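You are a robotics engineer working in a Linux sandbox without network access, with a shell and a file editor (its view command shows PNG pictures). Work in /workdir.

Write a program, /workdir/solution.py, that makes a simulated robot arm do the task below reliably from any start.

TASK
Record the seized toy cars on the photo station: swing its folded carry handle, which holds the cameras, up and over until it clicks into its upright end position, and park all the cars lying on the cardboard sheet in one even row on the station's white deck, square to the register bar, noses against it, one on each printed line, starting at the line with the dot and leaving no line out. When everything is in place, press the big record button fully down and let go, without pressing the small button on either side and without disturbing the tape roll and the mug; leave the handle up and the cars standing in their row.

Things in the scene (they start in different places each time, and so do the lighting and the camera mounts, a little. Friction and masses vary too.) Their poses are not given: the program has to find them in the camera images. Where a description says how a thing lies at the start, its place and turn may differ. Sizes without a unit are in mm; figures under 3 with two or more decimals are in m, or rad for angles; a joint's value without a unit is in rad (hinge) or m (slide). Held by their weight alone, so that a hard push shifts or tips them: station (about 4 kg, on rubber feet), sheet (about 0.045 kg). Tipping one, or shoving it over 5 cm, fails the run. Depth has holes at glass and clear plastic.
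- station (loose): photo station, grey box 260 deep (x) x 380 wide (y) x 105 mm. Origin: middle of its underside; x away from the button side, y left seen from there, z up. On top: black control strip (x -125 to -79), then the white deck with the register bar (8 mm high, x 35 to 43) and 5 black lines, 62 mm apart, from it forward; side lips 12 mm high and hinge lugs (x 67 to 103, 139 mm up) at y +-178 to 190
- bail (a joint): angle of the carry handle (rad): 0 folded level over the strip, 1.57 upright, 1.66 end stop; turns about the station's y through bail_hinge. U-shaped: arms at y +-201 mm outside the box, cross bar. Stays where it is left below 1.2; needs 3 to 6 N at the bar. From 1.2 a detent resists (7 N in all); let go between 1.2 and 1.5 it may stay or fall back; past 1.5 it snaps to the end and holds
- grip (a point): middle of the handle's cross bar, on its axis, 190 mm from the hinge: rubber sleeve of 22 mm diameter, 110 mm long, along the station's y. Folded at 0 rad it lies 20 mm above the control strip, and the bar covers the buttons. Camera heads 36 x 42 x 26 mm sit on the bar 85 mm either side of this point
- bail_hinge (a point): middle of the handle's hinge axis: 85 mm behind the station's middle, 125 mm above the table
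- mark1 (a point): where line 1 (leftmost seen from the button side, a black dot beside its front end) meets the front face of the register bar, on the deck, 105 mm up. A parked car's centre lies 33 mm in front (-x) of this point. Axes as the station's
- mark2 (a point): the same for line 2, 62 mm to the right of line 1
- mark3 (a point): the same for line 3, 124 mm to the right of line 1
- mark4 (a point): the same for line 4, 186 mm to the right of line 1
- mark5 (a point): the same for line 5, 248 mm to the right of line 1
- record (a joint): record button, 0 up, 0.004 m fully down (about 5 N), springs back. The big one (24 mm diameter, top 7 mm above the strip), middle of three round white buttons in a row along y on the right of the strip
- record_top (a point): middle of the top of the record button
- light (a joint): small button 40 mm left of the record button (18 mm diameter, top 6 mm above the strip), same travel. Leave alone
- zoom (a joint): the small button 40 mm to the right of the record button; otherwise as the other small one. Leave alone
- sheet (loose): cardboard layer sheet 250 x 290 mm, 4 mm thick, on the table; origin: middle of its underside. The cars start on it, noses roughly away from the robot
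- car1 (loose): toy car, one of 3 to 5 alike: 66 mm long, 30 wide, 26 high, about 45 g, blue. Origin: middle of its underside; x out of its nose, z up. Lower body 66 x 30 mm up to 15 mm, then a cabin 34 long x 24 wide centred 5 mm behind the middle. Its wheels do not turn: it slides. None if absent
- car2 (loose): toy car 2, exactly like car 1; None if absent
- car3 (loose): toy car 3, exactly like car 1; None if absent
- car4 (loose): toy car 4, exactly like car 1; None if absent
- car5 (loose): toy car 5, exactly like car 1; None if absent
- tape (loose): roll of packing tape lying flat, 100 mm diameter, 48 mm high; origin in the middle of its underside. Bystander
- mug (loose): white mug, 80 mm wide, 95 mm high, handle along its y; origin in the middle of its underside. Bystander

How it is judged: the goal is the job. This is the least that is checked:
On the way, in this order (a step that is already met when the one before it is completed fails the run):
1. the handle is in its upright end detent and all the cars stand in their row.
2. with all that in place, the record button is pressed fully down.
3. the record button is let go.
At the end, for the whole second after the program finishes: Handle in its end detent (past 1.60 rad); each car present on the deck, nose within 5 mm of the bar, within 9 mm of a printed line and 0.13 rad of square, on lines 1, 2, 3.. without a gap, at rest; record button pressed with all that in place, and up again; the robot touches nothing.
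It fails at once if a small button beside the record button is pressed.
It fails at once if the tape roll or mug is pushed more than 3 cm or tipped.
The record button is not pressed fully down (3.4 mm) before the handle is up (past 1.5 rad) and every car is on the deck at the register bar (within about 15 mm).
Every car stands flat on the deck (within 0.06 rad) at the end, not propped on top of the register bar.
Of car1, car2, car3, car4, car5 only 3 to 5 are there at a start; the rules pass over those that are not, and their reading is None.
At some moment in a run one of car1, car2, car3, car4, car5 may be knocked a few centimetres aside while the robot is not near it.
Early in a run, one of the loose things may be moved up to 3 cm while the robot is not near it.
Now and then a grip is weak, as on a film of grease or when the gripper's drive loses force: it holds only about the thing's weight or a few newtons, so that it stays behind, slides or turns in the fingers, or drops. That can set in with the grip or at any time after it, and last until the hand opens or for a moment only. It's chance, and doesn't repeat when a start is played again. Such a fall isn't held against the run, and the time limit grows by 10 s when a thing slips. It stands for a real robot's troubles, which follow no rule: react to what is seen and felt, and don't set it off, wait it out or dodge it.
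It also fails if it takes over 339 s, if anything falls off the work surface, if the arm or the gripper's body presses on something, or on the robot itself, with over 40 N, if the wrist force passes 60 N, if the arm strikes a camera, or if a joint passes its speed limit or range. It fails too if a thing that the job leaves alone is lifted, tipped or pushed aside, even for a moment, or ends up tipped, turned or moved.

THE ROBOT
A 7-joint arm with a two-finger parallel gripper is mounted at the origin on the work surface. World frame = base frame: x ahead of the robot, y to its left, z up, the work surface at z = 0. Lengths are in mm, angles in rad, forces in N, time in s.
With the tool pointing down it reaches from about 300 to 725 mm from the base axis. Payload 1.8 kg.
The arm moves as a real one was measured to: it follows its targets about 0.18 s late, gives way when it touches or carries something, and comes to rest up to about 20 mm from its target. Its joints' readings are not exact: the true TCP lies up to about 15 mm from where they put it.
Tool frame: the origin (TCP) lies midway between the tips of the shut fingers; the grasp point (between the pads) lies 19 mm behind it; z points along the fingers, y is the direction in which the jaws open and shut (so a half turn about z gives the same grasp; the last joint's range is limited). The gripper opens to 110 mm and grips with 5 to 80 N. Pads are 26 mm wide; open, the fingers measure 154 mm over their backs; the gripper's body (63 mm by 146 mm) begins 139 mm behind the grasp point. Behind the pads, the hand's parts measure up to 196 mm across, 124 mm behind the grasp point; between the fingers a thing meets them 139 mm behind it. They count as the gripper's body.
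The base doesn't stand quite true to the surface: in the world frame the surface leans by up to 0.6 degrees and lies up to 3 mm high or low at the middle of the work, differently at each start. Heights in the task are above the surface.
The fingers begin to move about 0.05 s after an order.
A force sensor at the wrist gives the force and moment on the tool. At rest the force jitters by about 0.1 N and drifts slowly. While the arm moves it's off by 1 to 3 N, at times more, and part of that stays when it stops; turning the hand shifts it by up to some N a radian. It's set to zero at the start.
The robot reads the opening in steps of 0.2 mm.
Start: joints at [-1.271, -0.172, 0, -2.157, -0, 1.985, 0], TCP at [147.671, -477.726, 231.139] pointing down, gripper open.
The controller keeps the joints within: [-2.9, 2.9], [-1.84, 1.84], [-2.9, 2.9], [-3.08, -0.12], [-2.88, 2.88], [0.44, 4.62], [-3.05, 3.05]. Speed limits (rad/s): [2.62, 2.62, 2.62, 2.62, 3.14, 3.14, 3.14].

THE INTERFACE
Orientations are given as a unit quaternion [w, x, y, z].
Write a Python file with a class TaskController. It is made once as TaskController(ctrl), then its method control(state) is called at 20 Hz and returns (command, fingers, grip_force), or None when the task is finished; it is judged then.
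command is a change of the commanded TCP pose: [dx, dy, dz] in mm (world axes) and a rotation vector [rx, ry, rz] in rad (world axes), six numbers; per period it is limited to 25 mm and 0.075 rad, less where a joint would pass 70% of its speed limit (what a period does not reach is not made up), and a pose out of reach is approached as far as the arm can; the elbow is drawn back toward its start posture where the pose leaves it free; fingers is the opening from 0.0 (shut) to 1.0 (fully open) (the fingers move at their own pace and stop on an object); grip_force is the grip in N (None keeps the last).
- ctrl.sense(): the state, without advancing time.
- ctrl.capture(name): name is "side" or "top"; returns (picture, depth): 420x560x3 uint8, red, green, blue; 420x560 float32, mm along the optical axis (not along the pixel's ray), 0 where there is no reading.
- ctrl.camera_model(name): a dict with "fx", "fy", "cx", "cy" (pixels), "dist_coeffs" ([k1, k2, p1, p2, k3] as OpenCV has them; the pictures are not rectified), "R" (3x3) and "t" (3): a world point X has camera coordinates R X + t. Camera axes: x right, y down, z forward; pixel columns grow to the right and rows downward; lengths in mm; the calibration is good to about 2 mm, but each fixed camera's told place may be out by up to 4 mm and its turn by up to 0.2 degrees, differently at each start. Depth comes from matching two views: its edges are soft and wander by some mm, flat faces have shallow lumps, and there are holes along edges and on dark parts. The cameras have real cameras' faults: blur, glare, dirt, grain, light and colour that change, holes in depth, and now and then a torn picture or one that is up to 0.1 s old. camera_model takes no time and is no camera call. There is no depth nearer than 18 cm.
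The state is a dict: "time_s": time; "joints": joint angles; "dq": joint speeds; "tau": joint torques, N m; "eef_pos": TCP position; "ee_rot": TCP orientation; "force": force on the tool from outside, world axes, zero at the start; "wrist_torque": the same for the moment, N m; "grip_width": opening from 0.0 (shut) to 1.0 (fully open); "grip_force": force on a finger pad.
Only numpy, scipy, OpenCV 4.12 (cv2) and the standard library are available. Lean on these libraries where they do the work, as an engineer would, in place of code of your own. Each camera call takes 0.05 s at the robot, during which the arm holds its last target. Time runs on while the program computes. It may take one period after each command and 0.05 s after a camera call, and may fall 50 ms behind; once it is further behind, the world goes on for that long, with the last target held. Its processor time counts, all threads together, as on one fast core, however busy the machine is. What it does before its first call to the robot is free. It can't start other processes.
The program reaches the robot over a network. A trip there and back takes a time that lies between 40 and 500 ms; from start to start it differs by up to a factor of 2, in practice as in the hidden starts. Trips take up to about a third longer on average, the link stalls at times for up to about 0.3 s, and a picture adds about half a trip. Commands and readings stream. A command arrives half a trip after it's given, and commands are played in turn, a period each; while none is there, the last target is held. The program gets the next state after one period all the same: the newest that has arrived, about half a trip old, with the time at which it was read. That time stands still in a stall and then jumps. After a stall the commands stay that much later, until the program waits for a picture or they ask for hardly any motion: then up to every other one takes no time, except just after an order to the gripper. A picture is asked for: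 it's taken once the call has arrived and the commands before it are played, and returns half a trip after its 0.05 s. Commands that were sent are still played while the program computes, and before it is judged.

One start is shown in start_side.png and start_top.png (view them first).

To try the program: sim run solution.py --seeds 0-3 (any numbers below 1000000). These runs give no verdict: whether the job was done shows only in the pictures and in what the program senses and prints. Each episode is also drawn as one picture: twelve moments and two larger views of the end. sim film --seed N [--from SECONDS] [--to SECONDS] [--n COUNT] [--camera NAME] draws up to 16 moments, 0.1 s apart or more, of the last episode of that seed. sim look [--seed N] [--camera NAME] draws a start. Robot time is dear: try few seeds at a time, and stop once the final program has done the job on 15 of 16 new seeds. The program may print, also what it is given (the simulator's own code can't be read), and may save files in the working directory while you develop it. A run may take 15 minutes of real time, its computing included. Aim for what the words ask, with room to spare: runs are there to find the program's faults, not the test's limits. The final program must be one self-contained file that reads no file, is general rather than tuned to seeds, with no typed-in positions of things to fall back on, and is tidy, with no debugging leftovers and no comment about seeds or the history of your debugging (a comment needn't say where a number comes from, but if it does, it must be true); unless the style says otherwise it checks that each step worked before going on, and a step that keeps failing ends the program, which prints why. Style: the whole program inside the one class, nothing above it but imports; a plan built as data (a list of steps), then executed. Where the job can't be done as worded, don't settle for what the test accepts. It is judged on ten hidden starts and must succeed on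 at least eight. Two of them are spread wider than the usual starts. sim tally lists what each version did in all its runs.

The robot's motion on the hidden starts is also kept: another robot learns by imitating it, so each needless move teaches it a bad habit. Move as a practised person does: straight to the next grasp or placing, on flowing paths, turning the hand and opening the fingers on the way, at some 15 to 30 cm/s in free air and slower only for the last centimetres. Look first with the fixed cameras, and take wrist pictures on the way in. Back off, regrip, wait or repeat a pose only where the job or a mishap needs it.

View /workdir/start_side.png

View /workdir/start_top.png

```bash
cd /workdir; ls -la; sim --help; sim run --help; sim look --help; sim film --help; nproc; python3 -V
```

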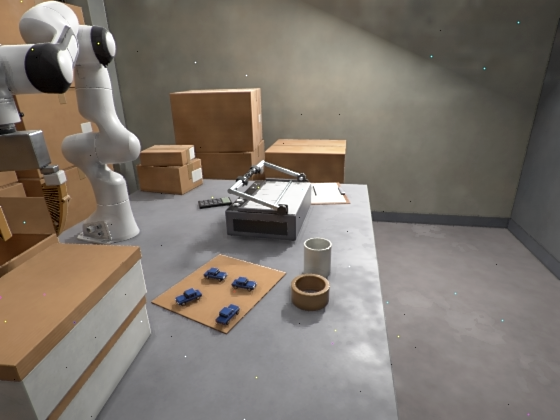

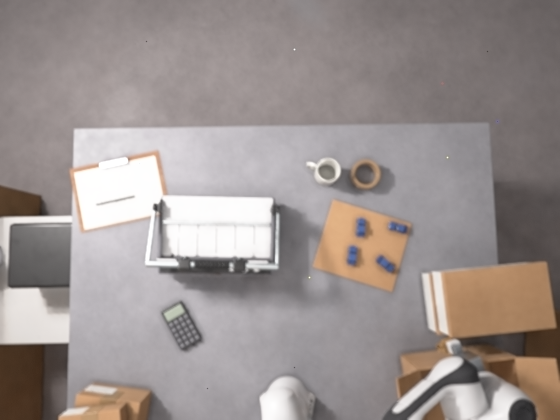

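```text
total 468
drwxr-xr-x  3 agent agent   4096 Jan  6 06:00 .
drwxr-xr-x 23 root  root    4096 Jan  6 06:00 ..
drwxr-xr-x  2 agent agent   4096 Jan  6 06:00 pics
-rw-r--r--  1 agent agent 253744 Jan  1  1970 start_side.png
-rw-r--r--  1 agent agent 211876 Jan  1  1970 start_top.png
usage: sim [-h] {run,look,film,tally} ...

positional arguments:
  {run,look,film,tally}

options:
  -h, --help            show this help message and exit
usage: sim run [-h] [--seeds SEEDS] [--film] program

positional arguments:
  program

options:
  -h, --help     show this help message and exit
  --seeds SEEDS
  --film
usage: sim look [-h] [--seed SEED] [--camera CAMERA]

options:
  -h, --help       show this help message and exit
  --seed SEED
  --camera CAMERA
usage: sim film [-h] [--seed SEED] [--from START] [--to STOP] [--n N]
                [--camera CAMERA]

options:
  -h, --help       show this help message and exit
  --seed SEED
  --from START
  --to STOP
  --n N
  --camera CAMERA
4
Python 3.13.15
```

```bash
cd /workdir; mkdir -p data; cat > probe.py <<'E'
import numpy as np, pickle, time, os
class TaskController:
    def __init__(s, ctrl):
        s.c=ctrl
    def control(s, st):
        d={'st':st}
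        for n in ('top','side'):
            d[n+'_m']=s.c.camera_model(n)
            d[n]=[]
            for i in range(4):
                d[n].append(s.c.capture(n)); print(n, s.c.sense()['time_s'])
        print(st, d['top_m'], d['side_m'])
        k=len(os.listdir('/workdir/data'))
        pickle.dump(d,open(f'/workdir/data/p{k}.pkl','wb'))
        return None
E
sim run probe.py --seeds 0-0; ls data pics; python3 -c "import matplotlib" ; python3 -c "import cv2,scipy;print(cv2.__version__)"
```

```text
seed 0: ran (3.74 s)
  peaks (forces smoothed over 0.04 s; joint_speed as a share of its limit): {'wrist_N': 0.06, 'joint_speed': 0.0}
  printed:
    top 0.225
    top 0.525
    top 0.8333
    top 1.1333
    side 1.4417
    side 1.75
    side 2.05
    side 2.3583
    {'time_s': 0.0, 'joints': array([-1.27100811e+00, -1.72918350e-01,  1.53062868e-05, -2.16017535e+00,
           -1.77664971e-07,  1.98522648e+00,  1.49884926e-05]), 'dq': array([-8.41963983e-04, -4.87035110e-04, -7.75366552e-04, -8.70948218e-06,
            3.71946226e-04,  1.46361654e-03,  4.78697129e-04]), 'tau': array([-6.81975738e-02, -2.69890138e+01, -2.28655426e-01,  2.54855629e+01,
            7.61357322e-01,  2.73435569e+00,  1.94969011e-02]), 'eef_pos': array([ 147.29474972, -476.49695115,  230.11462391]), 'ee_rot': array([-6.01503547e-04,  8.04772231e-01, -5.93582871e-01, -8.17891850e-04]), 'force': array([0., 0., 0.]), 'wrist_torque': array([-0.00312758, -0.00202303, -0.00470438]), 'grip_force': 0.0, 'grip_width': 1.0} {'fx': 467.80125, 'fy': 467.80125, 'cx': 279.5, 'cy': 209.5, 'dist_coeffs': array([0., 0., 0., 0., 0.]), 'R': array([[-0.00592171, -0.9999734 , -0.00425866],
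           [-0.99468671,  0.006328  , -0.10275361],
           [ 0.10277782,  0.00362756, -0.99469772]]), 't': array([  12.90462679,  653.24694332, 1560.36751438])} {'fx': 342.4925, 'fy': 342.09875, 'cx': 279.115, 'cy': 208.65125, 'dist_coeffs': array([-0.05472,  0.0615 ,  0.0004 ,  0.00075, -0.02051]), 'R': array([[ 0.97925891,  0.20225142,  0.01209717],
           [ 0.07668489, -0.31470427, -0.94608702],
           [-0.18754041,  0.92739182, -0.32368659]]), 't': array([-636.1390182 ,   89.63076232, 1298.27627805])}
1 run
data:
p0.pkl

pics:
4.12.0
Traceback (most recent call last):
  File "<string>", line 1, in <module>
    import matplotlib
ModuleNotFoundError: No module named 'matplotlib'
```

```bash
cd /workdir; sim run probe.py --seeds 1-7 | grep -E "seed|top 0"; ls data pics; cat > v.py <<'E'
import pickle,cv2,numpy as np
ims=[];ims2=[]
for k in range(8):
    d=pickle.load(open(f'data/p{k}.pkl','rb'))
    ims.append(d['top'][0][0][:,:,::-1]);ims2.append(d['side'][0][0][:,:,::-1])
    for n in('top','side'):
        m=d[n+'_m'];print(k,n,-m['R'].T@m['t'])
cv2.imwrite('a.png',np.vstack([np.hstack(ims[i:i+3]+[ims[0]]*(3-len(ims[i:i+3]))) for i in(0,3,6)]))
ims=ims2
cv2.imwrite('b.png',np.vstack([np.hstack(ims[i:i+3]+[ims[0]]*(3-len(ims[i:i+3]))) for i in(0,3,6)]))
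E
python3 v.py
```

View /workdir/a.png

View /workdir/b.png

```text
seed 1: ran (2.97 s)
    top 0.1583
    top 0.3667
    top 0.575
    top 0.7833
seed 2: ran (3.17 s)
    top 0.175
    top 0.4083
    top 0.6417
    top 0.875
seed 3: ran (3.03 s)
    top 0.1667
    top 0.3833
    top 0.6
    top 0.8083
seed 4: ran (3.07 s)
    top 0.1667
    top 0.3833
    top 0.6083
    top 0.825
seed 5: ran (3.2 s)
    top 0.175
    top 0.4167
    top 0.6583
    top 0.8917
seed 6: ran (3.87 s)
    top 0.225
    top 0.55
    top 0.875
seed 7: ran (3.37 s)
    top 0.1917
    top 0.45
    top 0.7083
    top 0.9667
data:
p0.pkl
p1.pkl
p2.pkl
p3.pkl
p4.pkl
p5.pkl
p6.pkl
p7.pkl

pics:
0 top [ 489.48129353    3.11021321 1619.27245025]
0 side [  859.55074668 -1047.14359392   512.7286083 ]
1 top [ 479.90000505   27.6448684  1643.80842262]
1 side [  854.15355017 -1031.36450291   545.62970353]
2 top [ 485.07674344   12.4851214  1645.80347616]
2 side [  877.22826961 -1056.00973944   549.02210357]
3 top [ 480.80776121   18.20258766 1639.88566372]
3 side [  833.95469447 -1023.81419489   512.41812529]
4 top [ 486.86937347   22.52144247 1641.09953883]
4 side [  863.01049311 -1029.10628761   529.85597376]
5 top [ 484.31244552   19.51547066 1629.19537963]
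5 side [  842.14140799 -1036.29887751   524.18489912]
6 top [4.65278235e+02 6.49957238e-01 1.62270537e+03]
6 side [  839.74934121 -1053.34912991   528.20343271]
7 top [ 523.40282625    4.22908012 1634.11085167]
7 side [  864.23624512 -1045.02060614   526.90799233]
```

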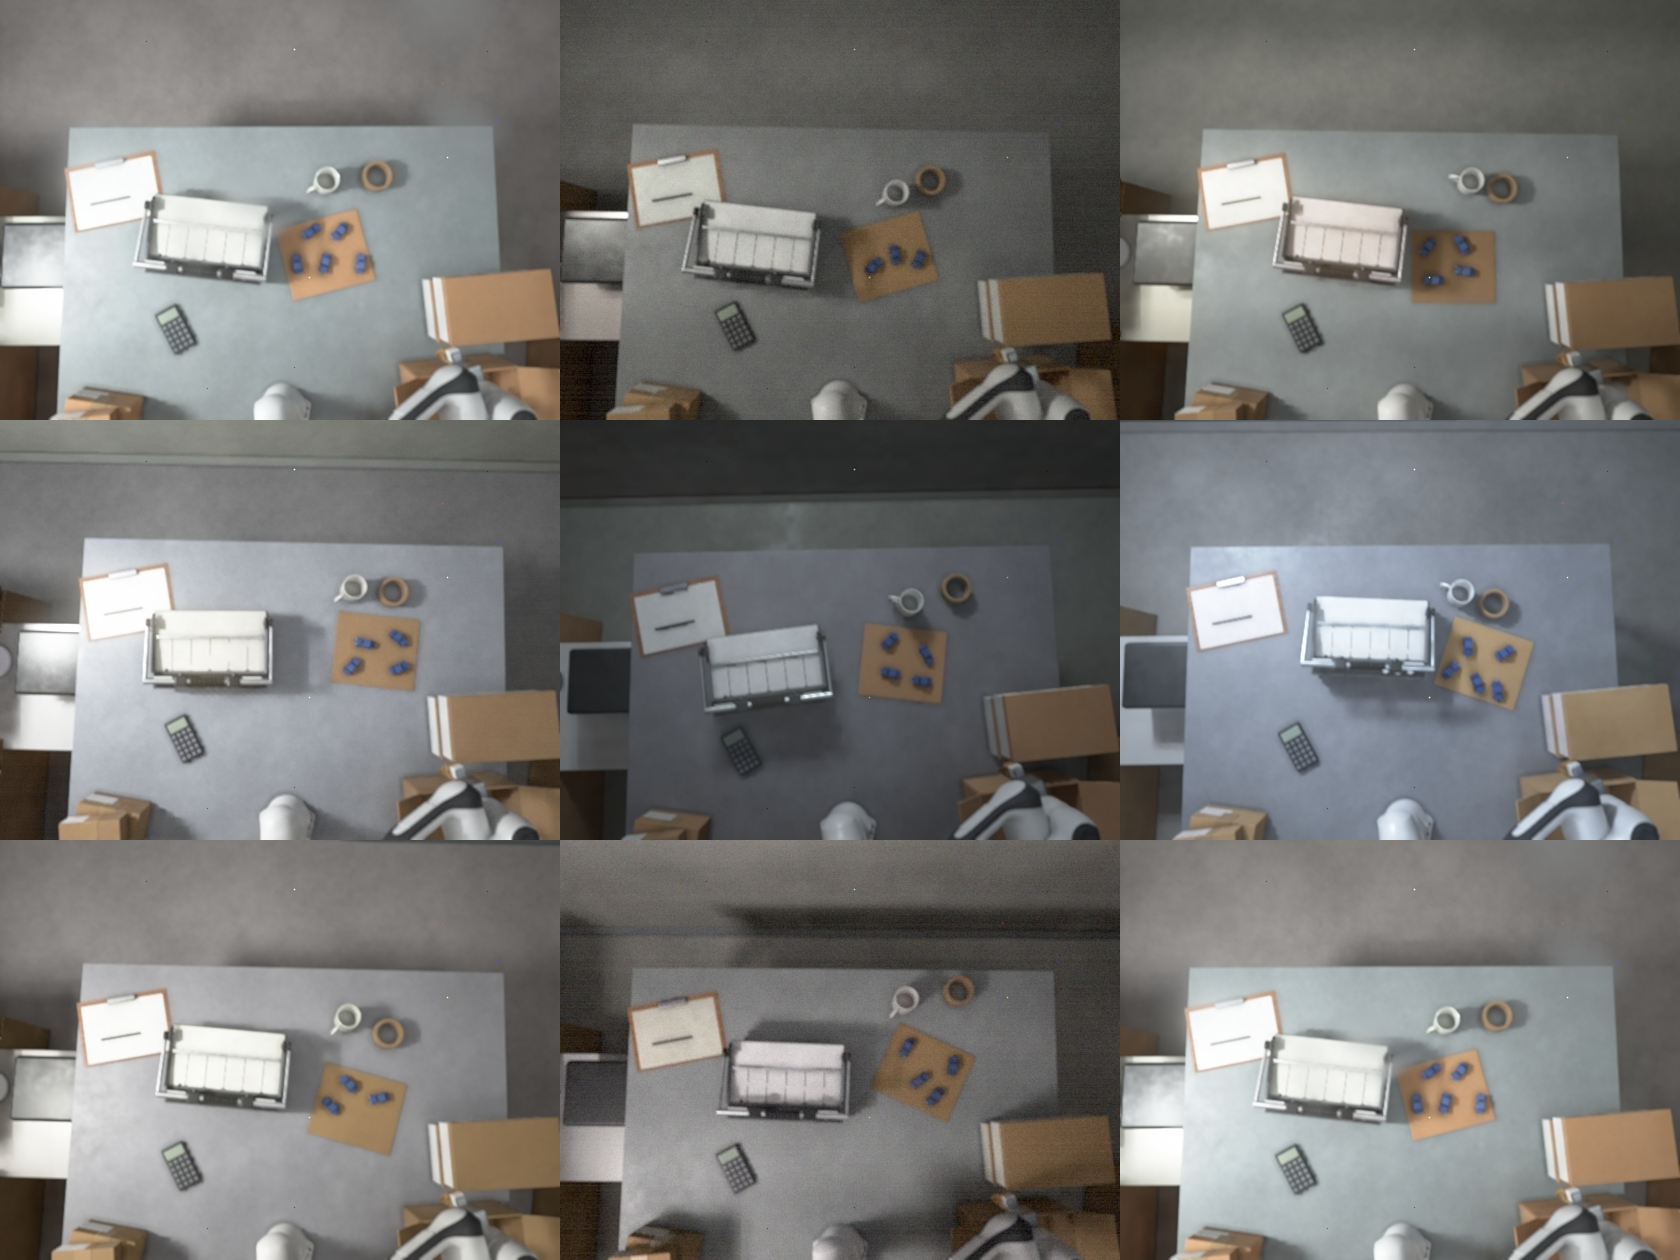

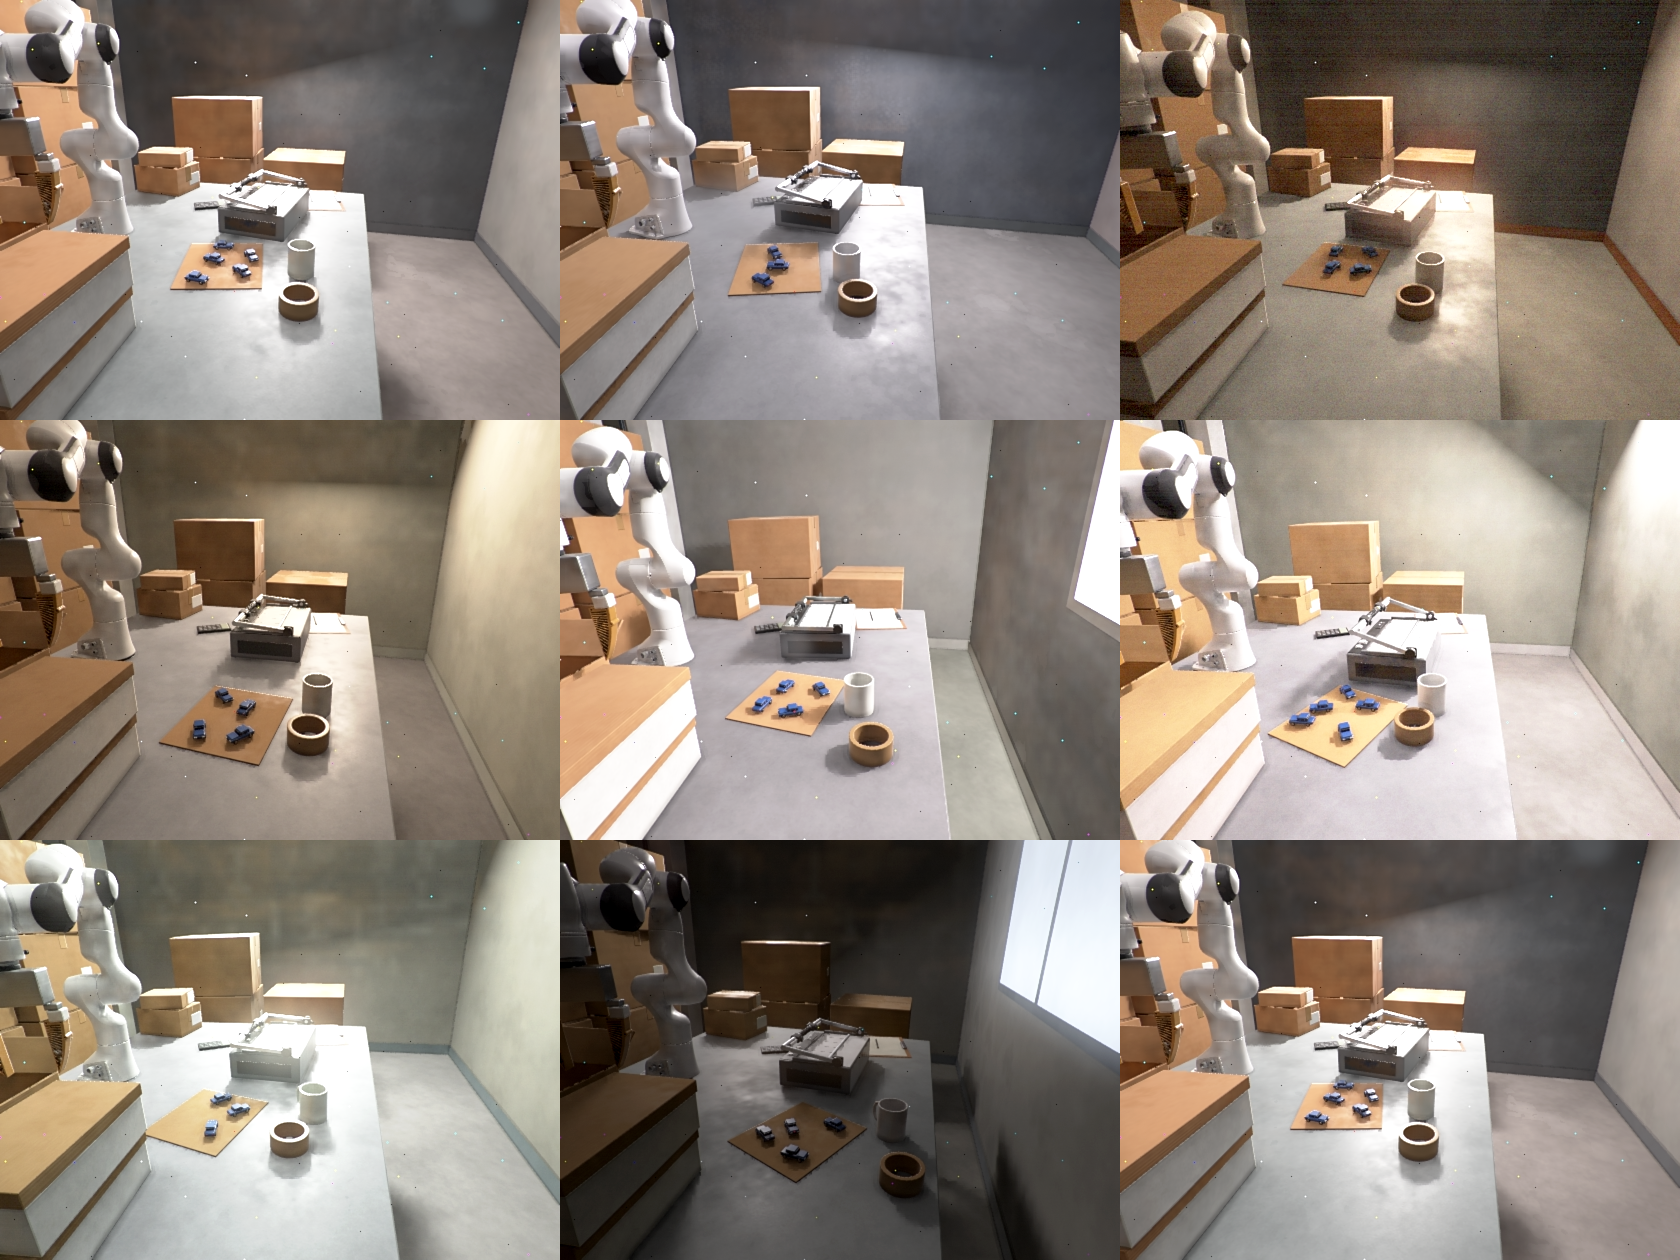

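```bash
cd /workdir; cat > u.py <<'E'
import pickle,cv2,numpy as np
def cloud(dep,m):
    v,u=np.mgrid[:420,:560]
    K=np.array([[m['fx'],0,m['cx']],[0,m['fy'],m['cy']],[0,0,1]])
    n=cv2.undistortPoints(np.stack([u,v],-1).reshape(-1,1,2).astype(float),K,m['dist_coeffs']).reshape(420,560,2)
    P=np.dstack([n,np.ones((420,560))])*dep[...,None]
    X=(P-m['t'])@m['R']; X[dep==0]=np.nan
    return X
def col(z,a,b):
    im=cv2.applyColorMap(np.clip(np.nan_to_num((z-a)/(b-a))*255,0,255).astype(np.uint8),cv2.COLORMAP_TURBO); im[np.isnan(z)]=0
    return im
def up(im,k): return cv2.resize(im,None,fx=k,fy=k,interpolation=cv2.INTER_CUBIC)
def upn(im,k): return cv2.resize(im,None,fx=k,fy=k,interpolation=cv2.INTER_NEAREST)
E
cat > v.py <<'E'
from u import *
d=pickle.load(open('data/p0.pkl','rb'))
im,dep=d['top'][0];X=cloud(dep,d['top_m'])
s=np.s_[150:310,120:410]
cv2.imwrite('a.png',np.vstack([up(im[s][...,::-1],5),upn(col(X[...,2],-10,200)[s],5)]))
im,dep=d['side'][0];X=cloud(dep,d['side_m'])
s=np.s_[140:300,0:340]
cv2.imwrite('b.png',np.vstack([up(im[s][...,::-1],5),upn(col(X[...,2],-10,200)[s],5)]))
X=cloud(d['top'][0][1],d['top_m'])
cv2.imwrite('c.png',np.hstack([upn(col(X[...,2],-20,20),2),upn(col(X[...,2],0,400),2)]))
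E
python3 v.py
```

View /workdir/a.png

View /workdir/b.png

View /workdir/c.png

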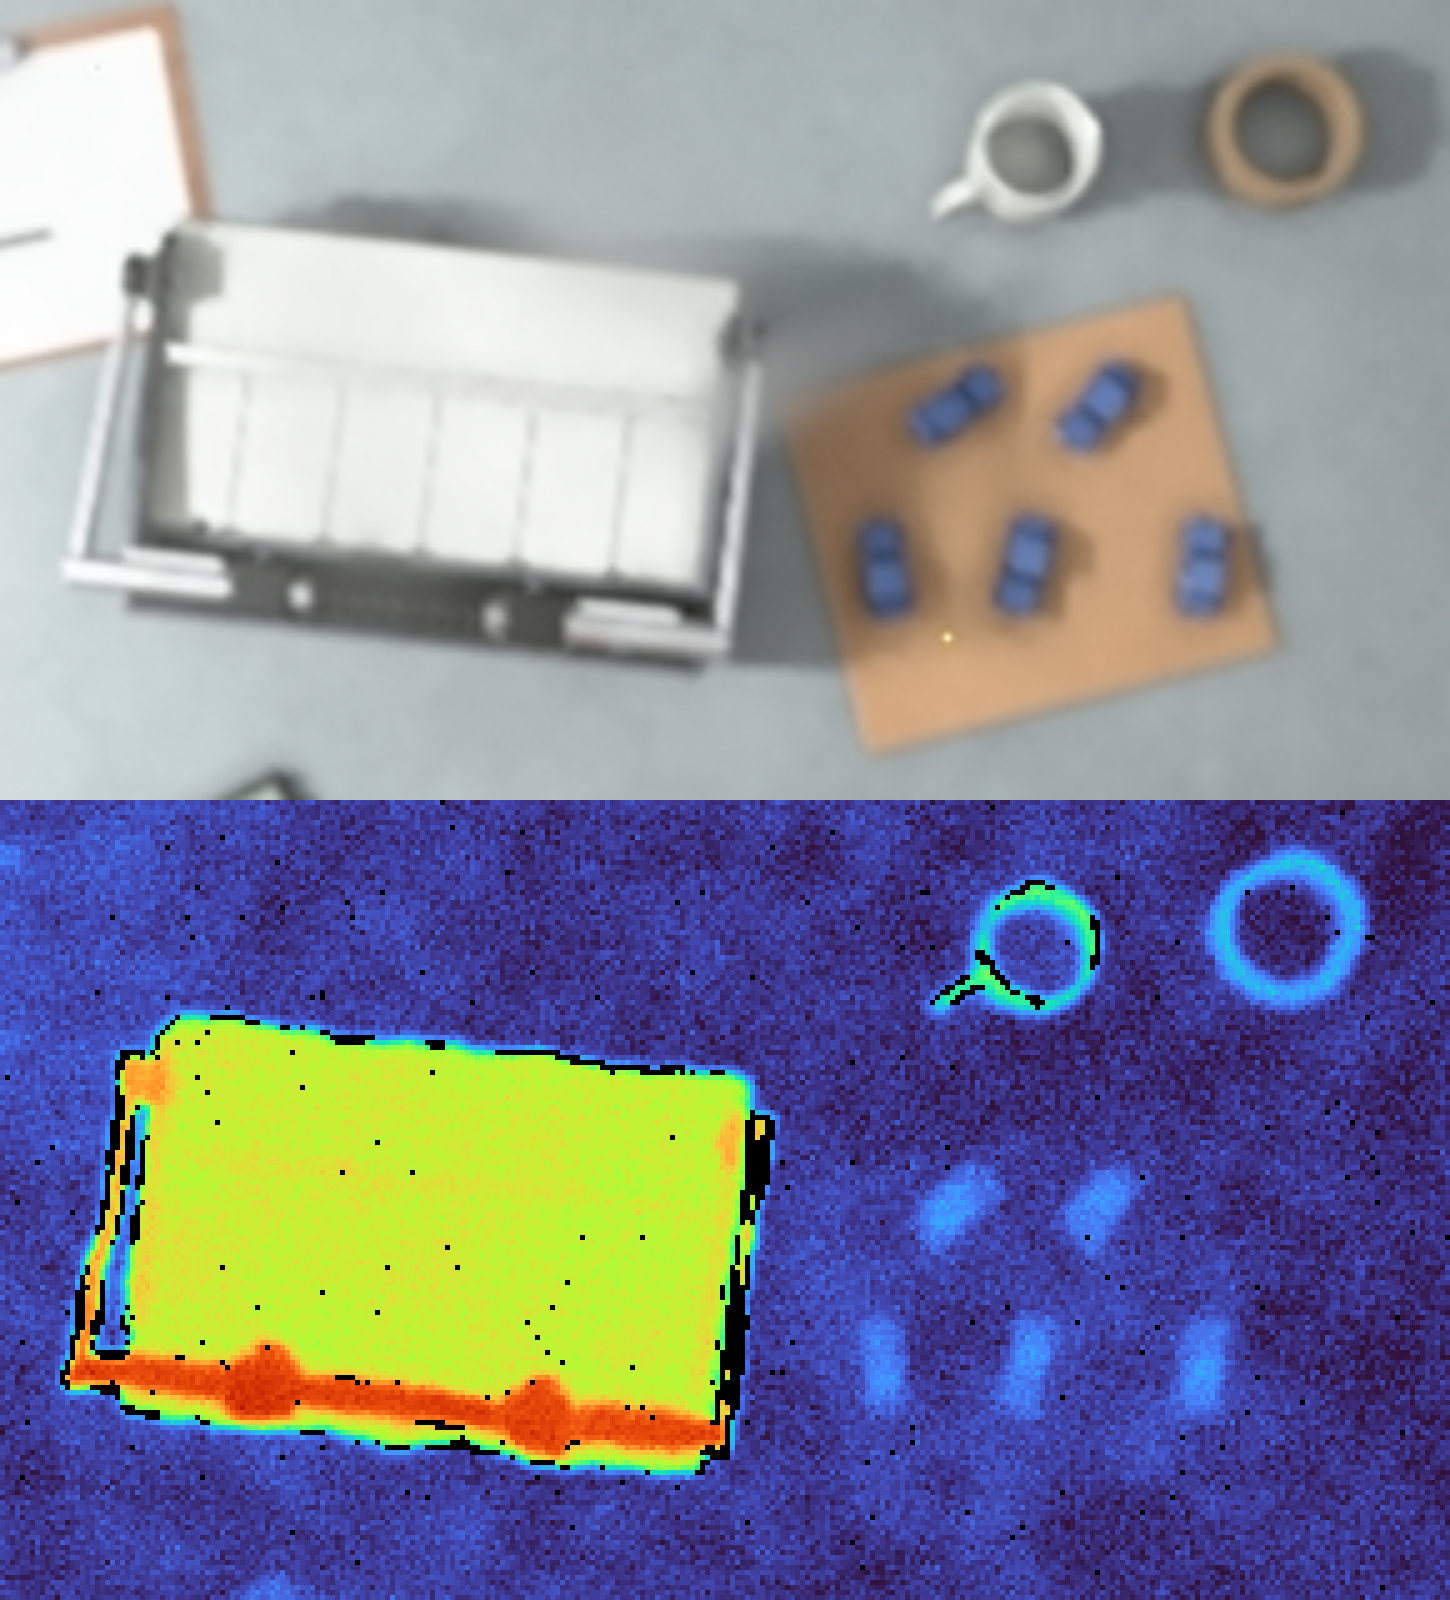

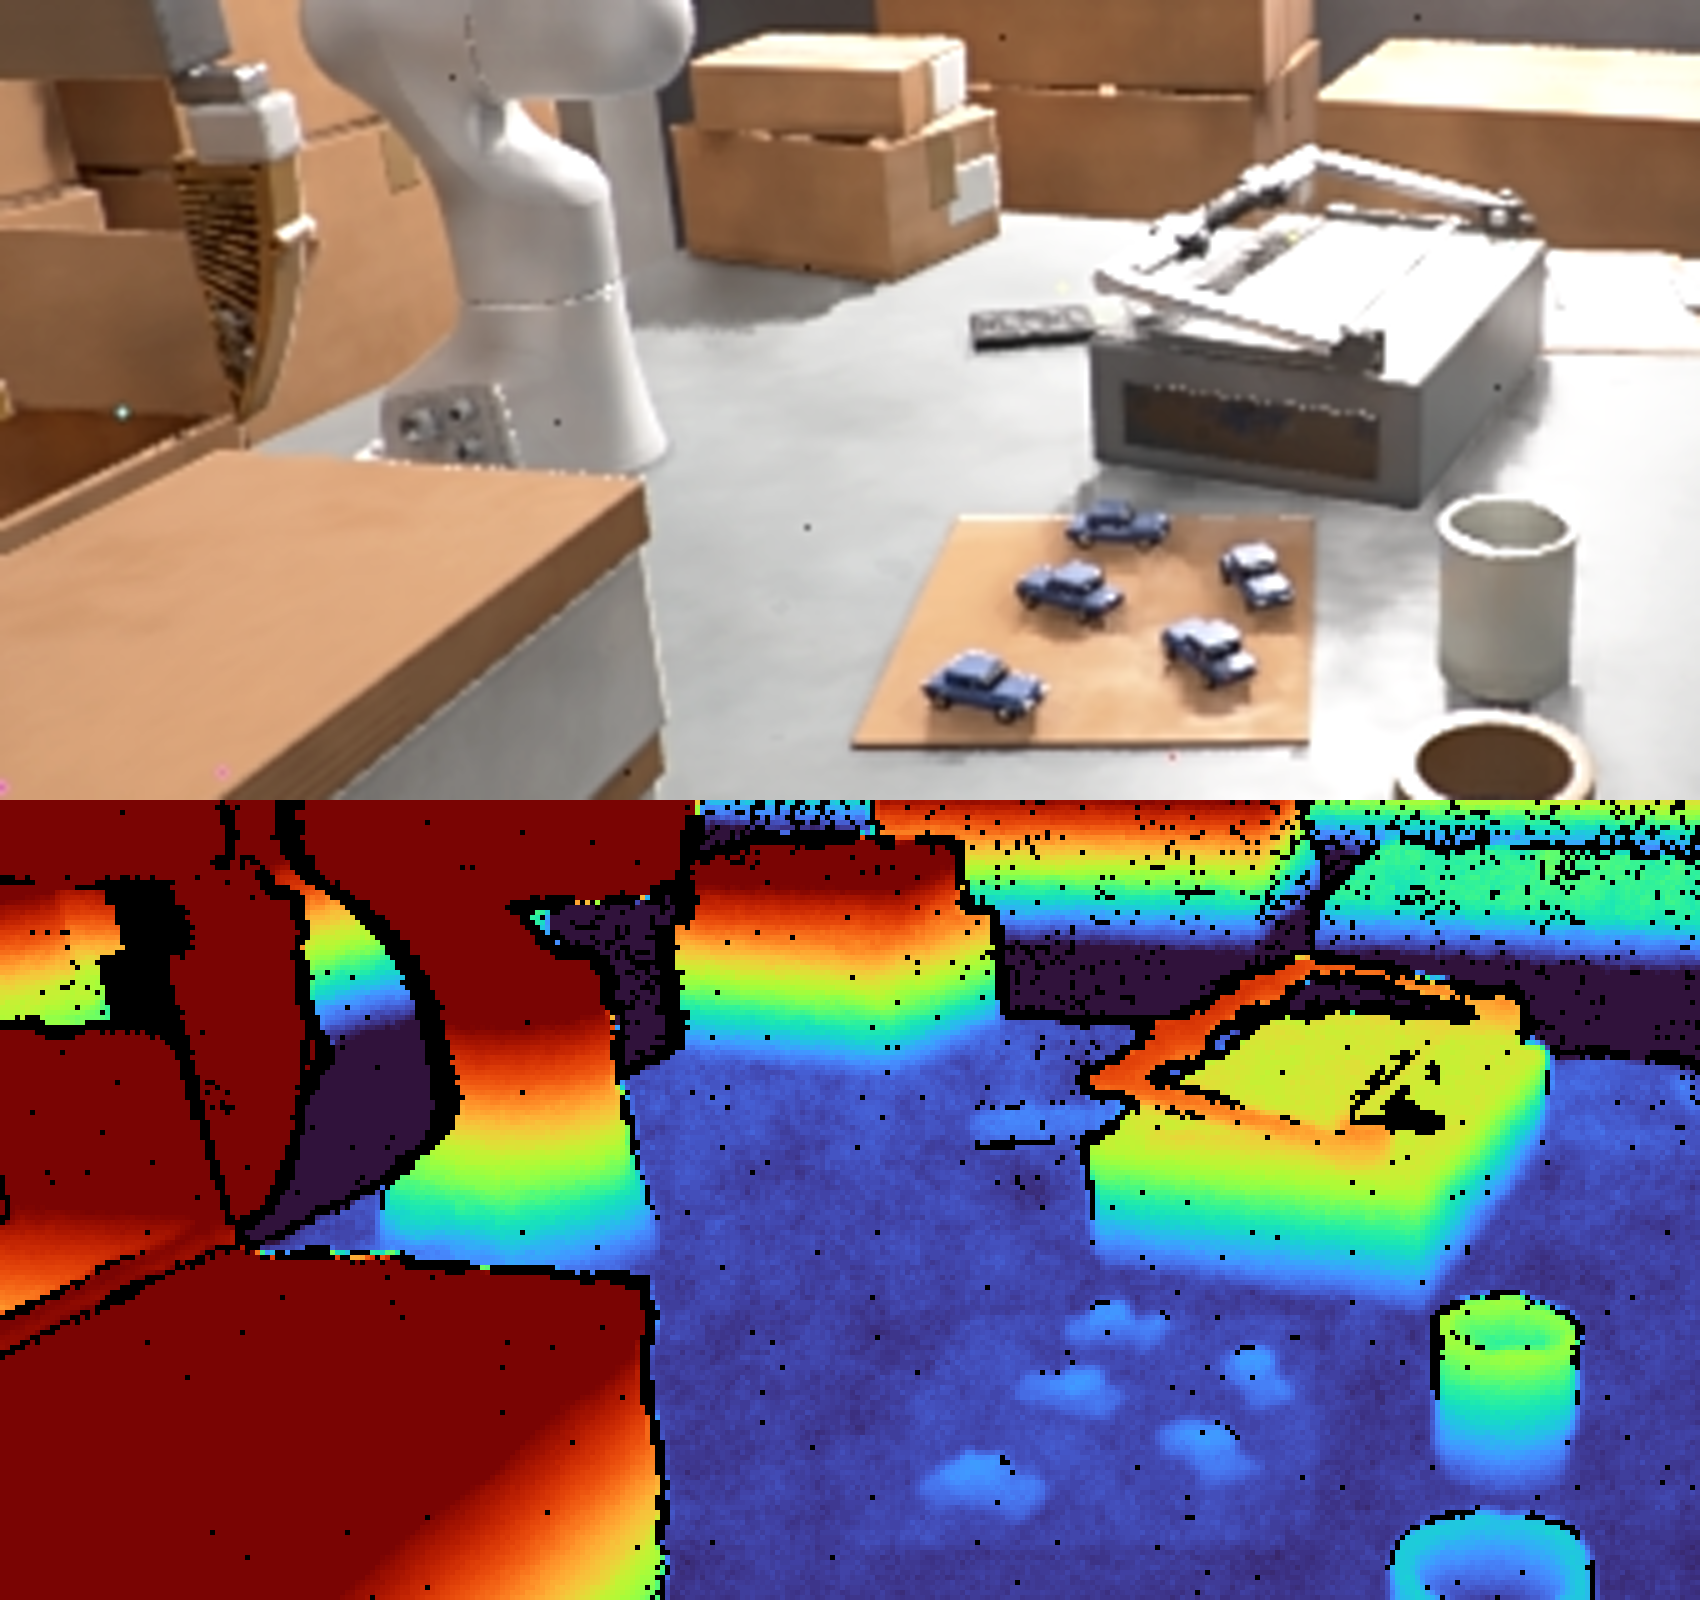

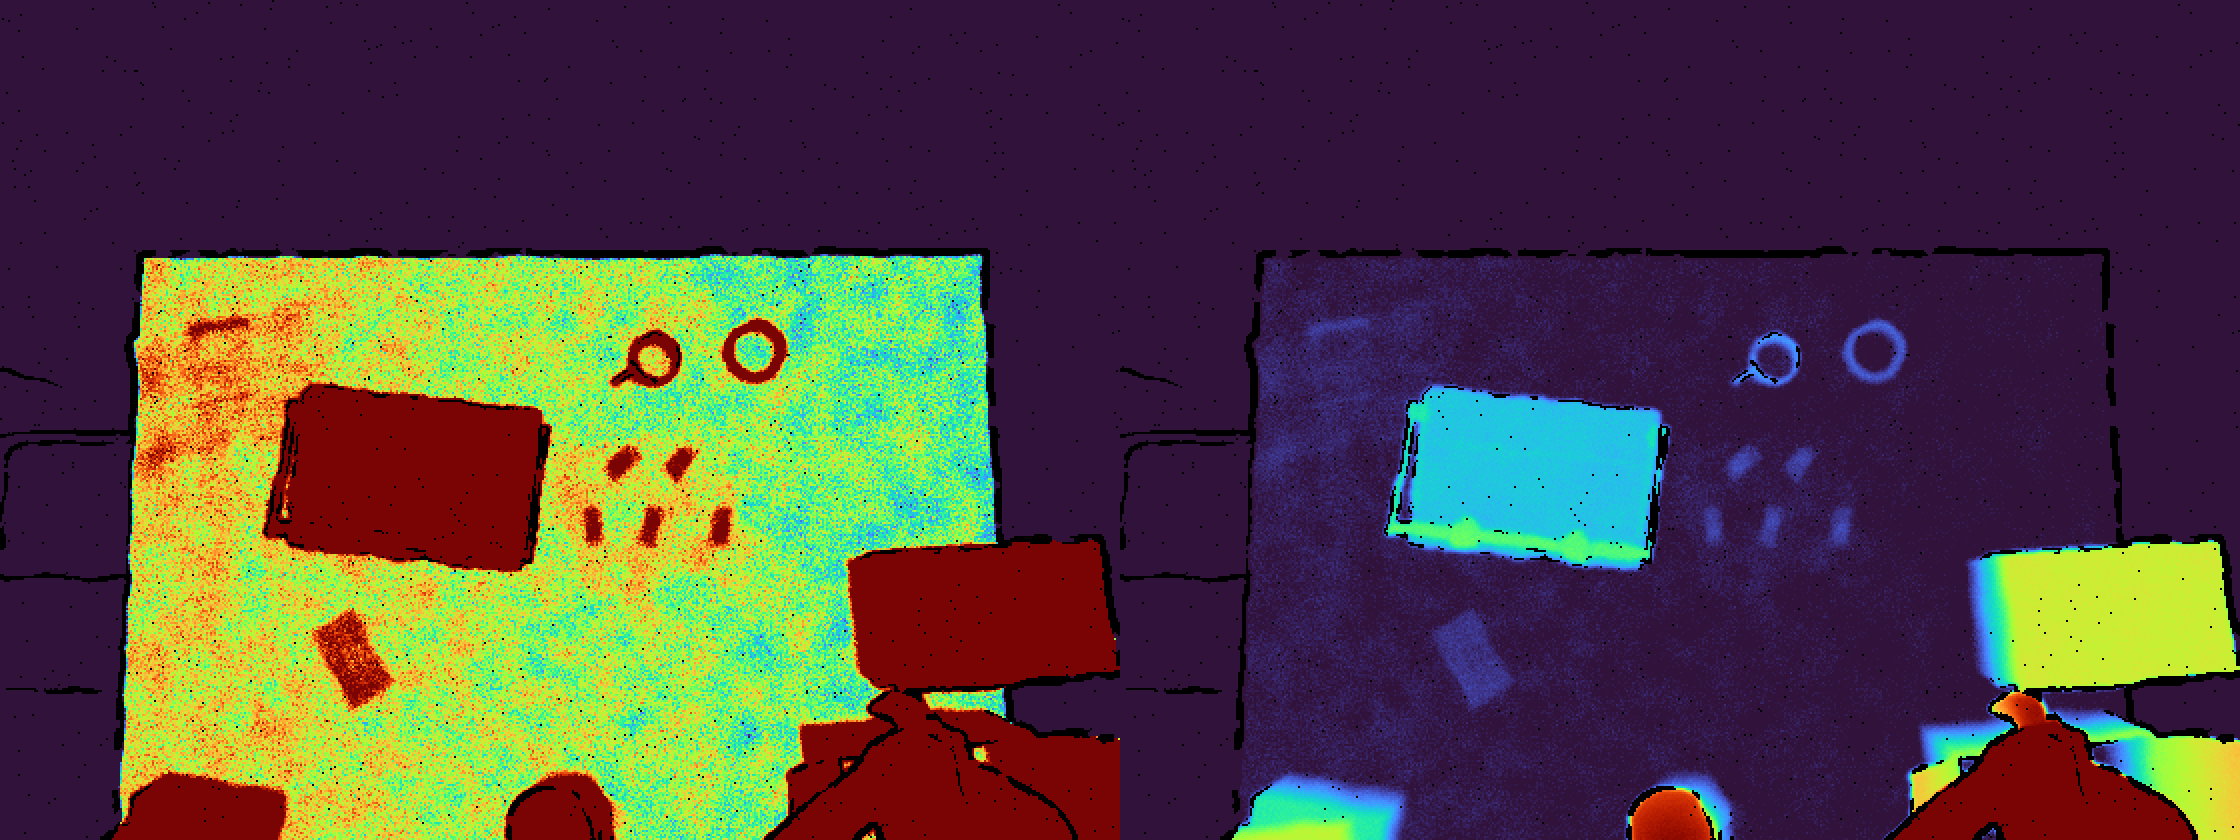

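```bash
cd /workdir; cat > probe2.py <<'E'
import numpy as np, pickle, os
from scipy.spatial.transform import Rotation as Ro
class TaskController:
    def __init__(s, ctrl):
        s.c=ctrl; s.g=None; s.log=[]; s.shots=[]
    def control(s, st):
        s.st=st
        if s.g is None:
            s.p=st['eef_pos'].copy(); s.R=Ro.from_quat(np.roll(st['ee_rot'],-1)); s.f=1.; s.g=s.run()
        s.log.append((st,s.p.copy(),s.R.as_quat()))
        return next(s.g,None)
    def go(s,p,yaw,f,v=220,tilt=0):
        R=Ro.from_euler('y',-tilt)*Ro.from_euler('z',yaw)*Ro.from_euler('x',np.pi)
        d=np.array(p)-s.p; r=(R*s.R.inv()).as_rotvec()
        n=int(max(np.linalg.norm(d)/v*1.5,np.linalg.norm(r)*1.3,.4)*20)
        u=np.linspace(0,1,n+1); u=np.diff(3*u*u-2*u**3)
        s.f=f
        for k in u:
            s.p=s.p+d*k; s.R=Ro.from_rotvec(r*k)*s.R
            yield np.r_[d*k,r*k],f,20
    def shot(s):
        for i in range(24): yield np.zeros(6),s.f,20
        s.shots.append(dict(top=s.c.capture('top'),side=s.c.capture('side'),st=s.c.sense()))
        print(s.p, (s.st['eef_pos']-s.p).round(1), (Ro.from_quat(np.roll(s.st['ee_rot'],-1))*s.R.inv()).as_rotvec().round(3), s.st['force'].round(1))
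    def run(s):
        yield from s.shot()
        yield from s.go([200,-350,300],-1.27,1)
        for p,y,f in [([420,-50,280],-1.57,.6),([420,200,230],-1.57,.6),([620,200,300],-1.57,.6),([530,300,190],0,.27),([530,100,190],0,.27),([430,100,230],0,0),([480,-250,150],0,.6),([480,-250,80],0.8,.6),([480,-250,80],-0.8,.6),([480,-250,80],1.57,1),([480,-250,80],0,0)]:
            yield from s.go(p,y,f); yield from s.shot()
        for d in ([2,0,0],[2,0,0],[2,0,0],[-2,0,0],[-2,0,0],[-2,0,0],[0,4,0],[0,-4,0],[0,0,4],[0,0,-4]):
            yield from s.go(s.p+d,0,0)
            for i in range(10): yield np.zeros(6),s.f,20
            print(s.p,(s.st['eef_pos']-s.p).round(1))
        k=len([f for f in os.listdir('/workdir/data') if f[0]=='m'])
        pickle.dump(dict(log=s.log,shots=s.shots,top_m=s.c.camera_model('top'),side_m=s.c.camera_model('side')),open(f'/workdir/data/m{k}.pkl','wb'))
E
sim run probe2.py --seeds 0-1; ls pics
```

```text
seed 0: ran (53.76 s)
  peaks (forces smoothed over 0.04 s; joint_speed as a share of its limit): {'wrist_N': 1.54, 'joint_speed': 0.37}
  printed:
    [ 147.29474972 -476.49695115  230.11462391] [-0. -0. -0.] [-0. -0. -0.] [-0.1  0.2 -0.1]
    [420. -50. 280.] [-8.4  1.5 -3.4] [0.004 0.004 0.015] [ 0.2  0.2 -0.2]
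    [420. 200. 230.] [-9.1 -3.8 -3.2] [0.002 0.011 0.015] [ 0.2 -0.2  0. ]
    [620. 200. 300.] [-1.9  0.2 -5.6] [ 0.003 -0.004 -0.019] [0.2 0.2 0.1]
    [530. 300. 190.] [ 1.4  2.2 -4.8] [-0.003  0.014 -0.019] [-0.6 -0.3  0.1]
    [530. 100. 190.] [ 2.7 -4.1 -4. ] [-0.022  0.011 -0.013] [-0.4 -0.2  0.3]
    [430. 100. 230.] [ 2.9 -4.4 -1.5] [-0.01  -0.003  0.022] [-0.6 -0.1  0.1]
    [ 480. -250.  150.] [-8.4  1.3 -2.4] [-0.009  0.01  -0.011] [-0.7 -0.2 -0. ]
    [ 480. -250.   80.] [-3.8 -0.2 -1.7] [-0.002  0.017 -0.014] [-0.5 -0.5 -0. ]
    [ 480. -250.   80.] [-3.4 -2.2 -1.4] [-0.004  0.014  0.023] [-0.1  0.2  0.2]
    [ 480. -250.   80.] [-0.6  3.  -1.5] [ 0.011  0.006 -0.021] [-0.2 -1.1 -0.2]
    [ 480. -250.   80.] [-2.9 -1.3 -1.6] [0.002 0.011 0.022] [-0.6 -0.2  0.2]
    [ 482. -250.   80.] [-4.9 -1.3 -1.6]
    [ 484. -250.   80.] [-5.9  0.1 -1.5]
    [ 486. -250.   80.] [-7.   1.4 -1.5]
    [ 484. -250.   80.] [-5.3  0.8 -1.5]
    [ 482. -250.   80.] [-3.7  0.1 -1.5]
    [ 480. -250.   80.] [-2.  -0.6 -1.5]
    [ 480. -246.   80.] [-0.7 -1.5 -1.7]
    [ 480. -250.   80.] [-2.   0.1 -1.7]
    [ 480. -250.   84.] [-2.   0.1 -5.7]
    [ 480. -250.   80.] [-2.   0.1 -1.7]
seed 1: ran (51.23 s, 0.28 s of it while the program computed)
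  peaks (forces smoothed over 0.04 s; joint_speed as a share of its limit): {'wrist_N': 1.58, 'joint_speed': 0.37}
  printed:
    [ 147.29057092 -476.50098228  230.10825551] [-0.  0.  0.] [0. 0. 0.] [0.  0.1 0. ]
    [420. -50. 280.] [-8.4  1.5 -3.4] [0.005 0.004 0.015] [-0.2 -0.   0.2]
    [420. 200. 230.] [-9.1 -3.8 -3.2] [0.002 0.011 0.015] [0.1 0.1 0.1]
    [620. 200. 300.] [-1.8  0.1 -5.6] [ 0.003 -0.004 -0.019] [0.1 0.1 0.3]
    [530. 300. 190.] [ 1.5  2.1 -4.8] [-0.003  0.014 -0.019] [0.1 0.5 0. ]
    [530. 100. 190.] [ 2.7 -4.  -4. ] [-0.022  0.011 -0.013] [0.2 0.4 0.1]
    [430. 100. 230.] [ 2.9 -4.4 -1.5] [-0.01  -0.003  0.022] [0.4 0.6 0.2]
    [ 480. -250.  150.] [-8.4  1.4 -2.4] [-0.009  0.01  -0.011] [0.3 0.7 0.2]
    [ 480. -250.   80.] [-3.7 -0.1 -1.7] [-0.002  0.017 -0.014] [0.1 0.7 0.3]
    [ 480. -250.   80.] [-3.3 -2.1 -1.4] [-0.003  0.014  0.023] [0.2 0.2 0.2]
    [ 480. -250.   80.] [-0.6  3.  -1.6] [ 0.011  0.006 -0.021] [-0.5  0.9  0.2]
    [ 480. -250.   80.] [-2.9 -1.3 -1.6] [0.002 0.011 0.022] [0.2 0.4 0.1]
    [ 482. -250.   80.] [-4.9 -1.3 -1.6]
    [ 484. -250.   80.] [-5.9  0.2 -1.5]
    [ 486. -250.   80.] [-7.   1.4 -1.5]
    [ 484. -250.   80.] [-5.3  0.8 -1.5]
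    [ 482. -250.   80.] [-3.6  0.1 -1.5]
    [ 480. -250.   80.] [-2.  -0.6 -1.5]
    [ 480. -246.   80.] [-0.8 -1.5 -1.7]
    [ 480. -250.   80.] [-2.   0.1 -1.7]
    [ 480. -250.   84.] [-2.   0.1 -5.7]
    [ 480. -250.   80.] [-2.   0.1 -1.7]
seed 0 drawn, picture: /workdir/pics/film_10_0.png
seed 1 drawn, picture: /workdir/pics/film_10_1.png
2 run
film_10_0.png
film_10_1.png
```

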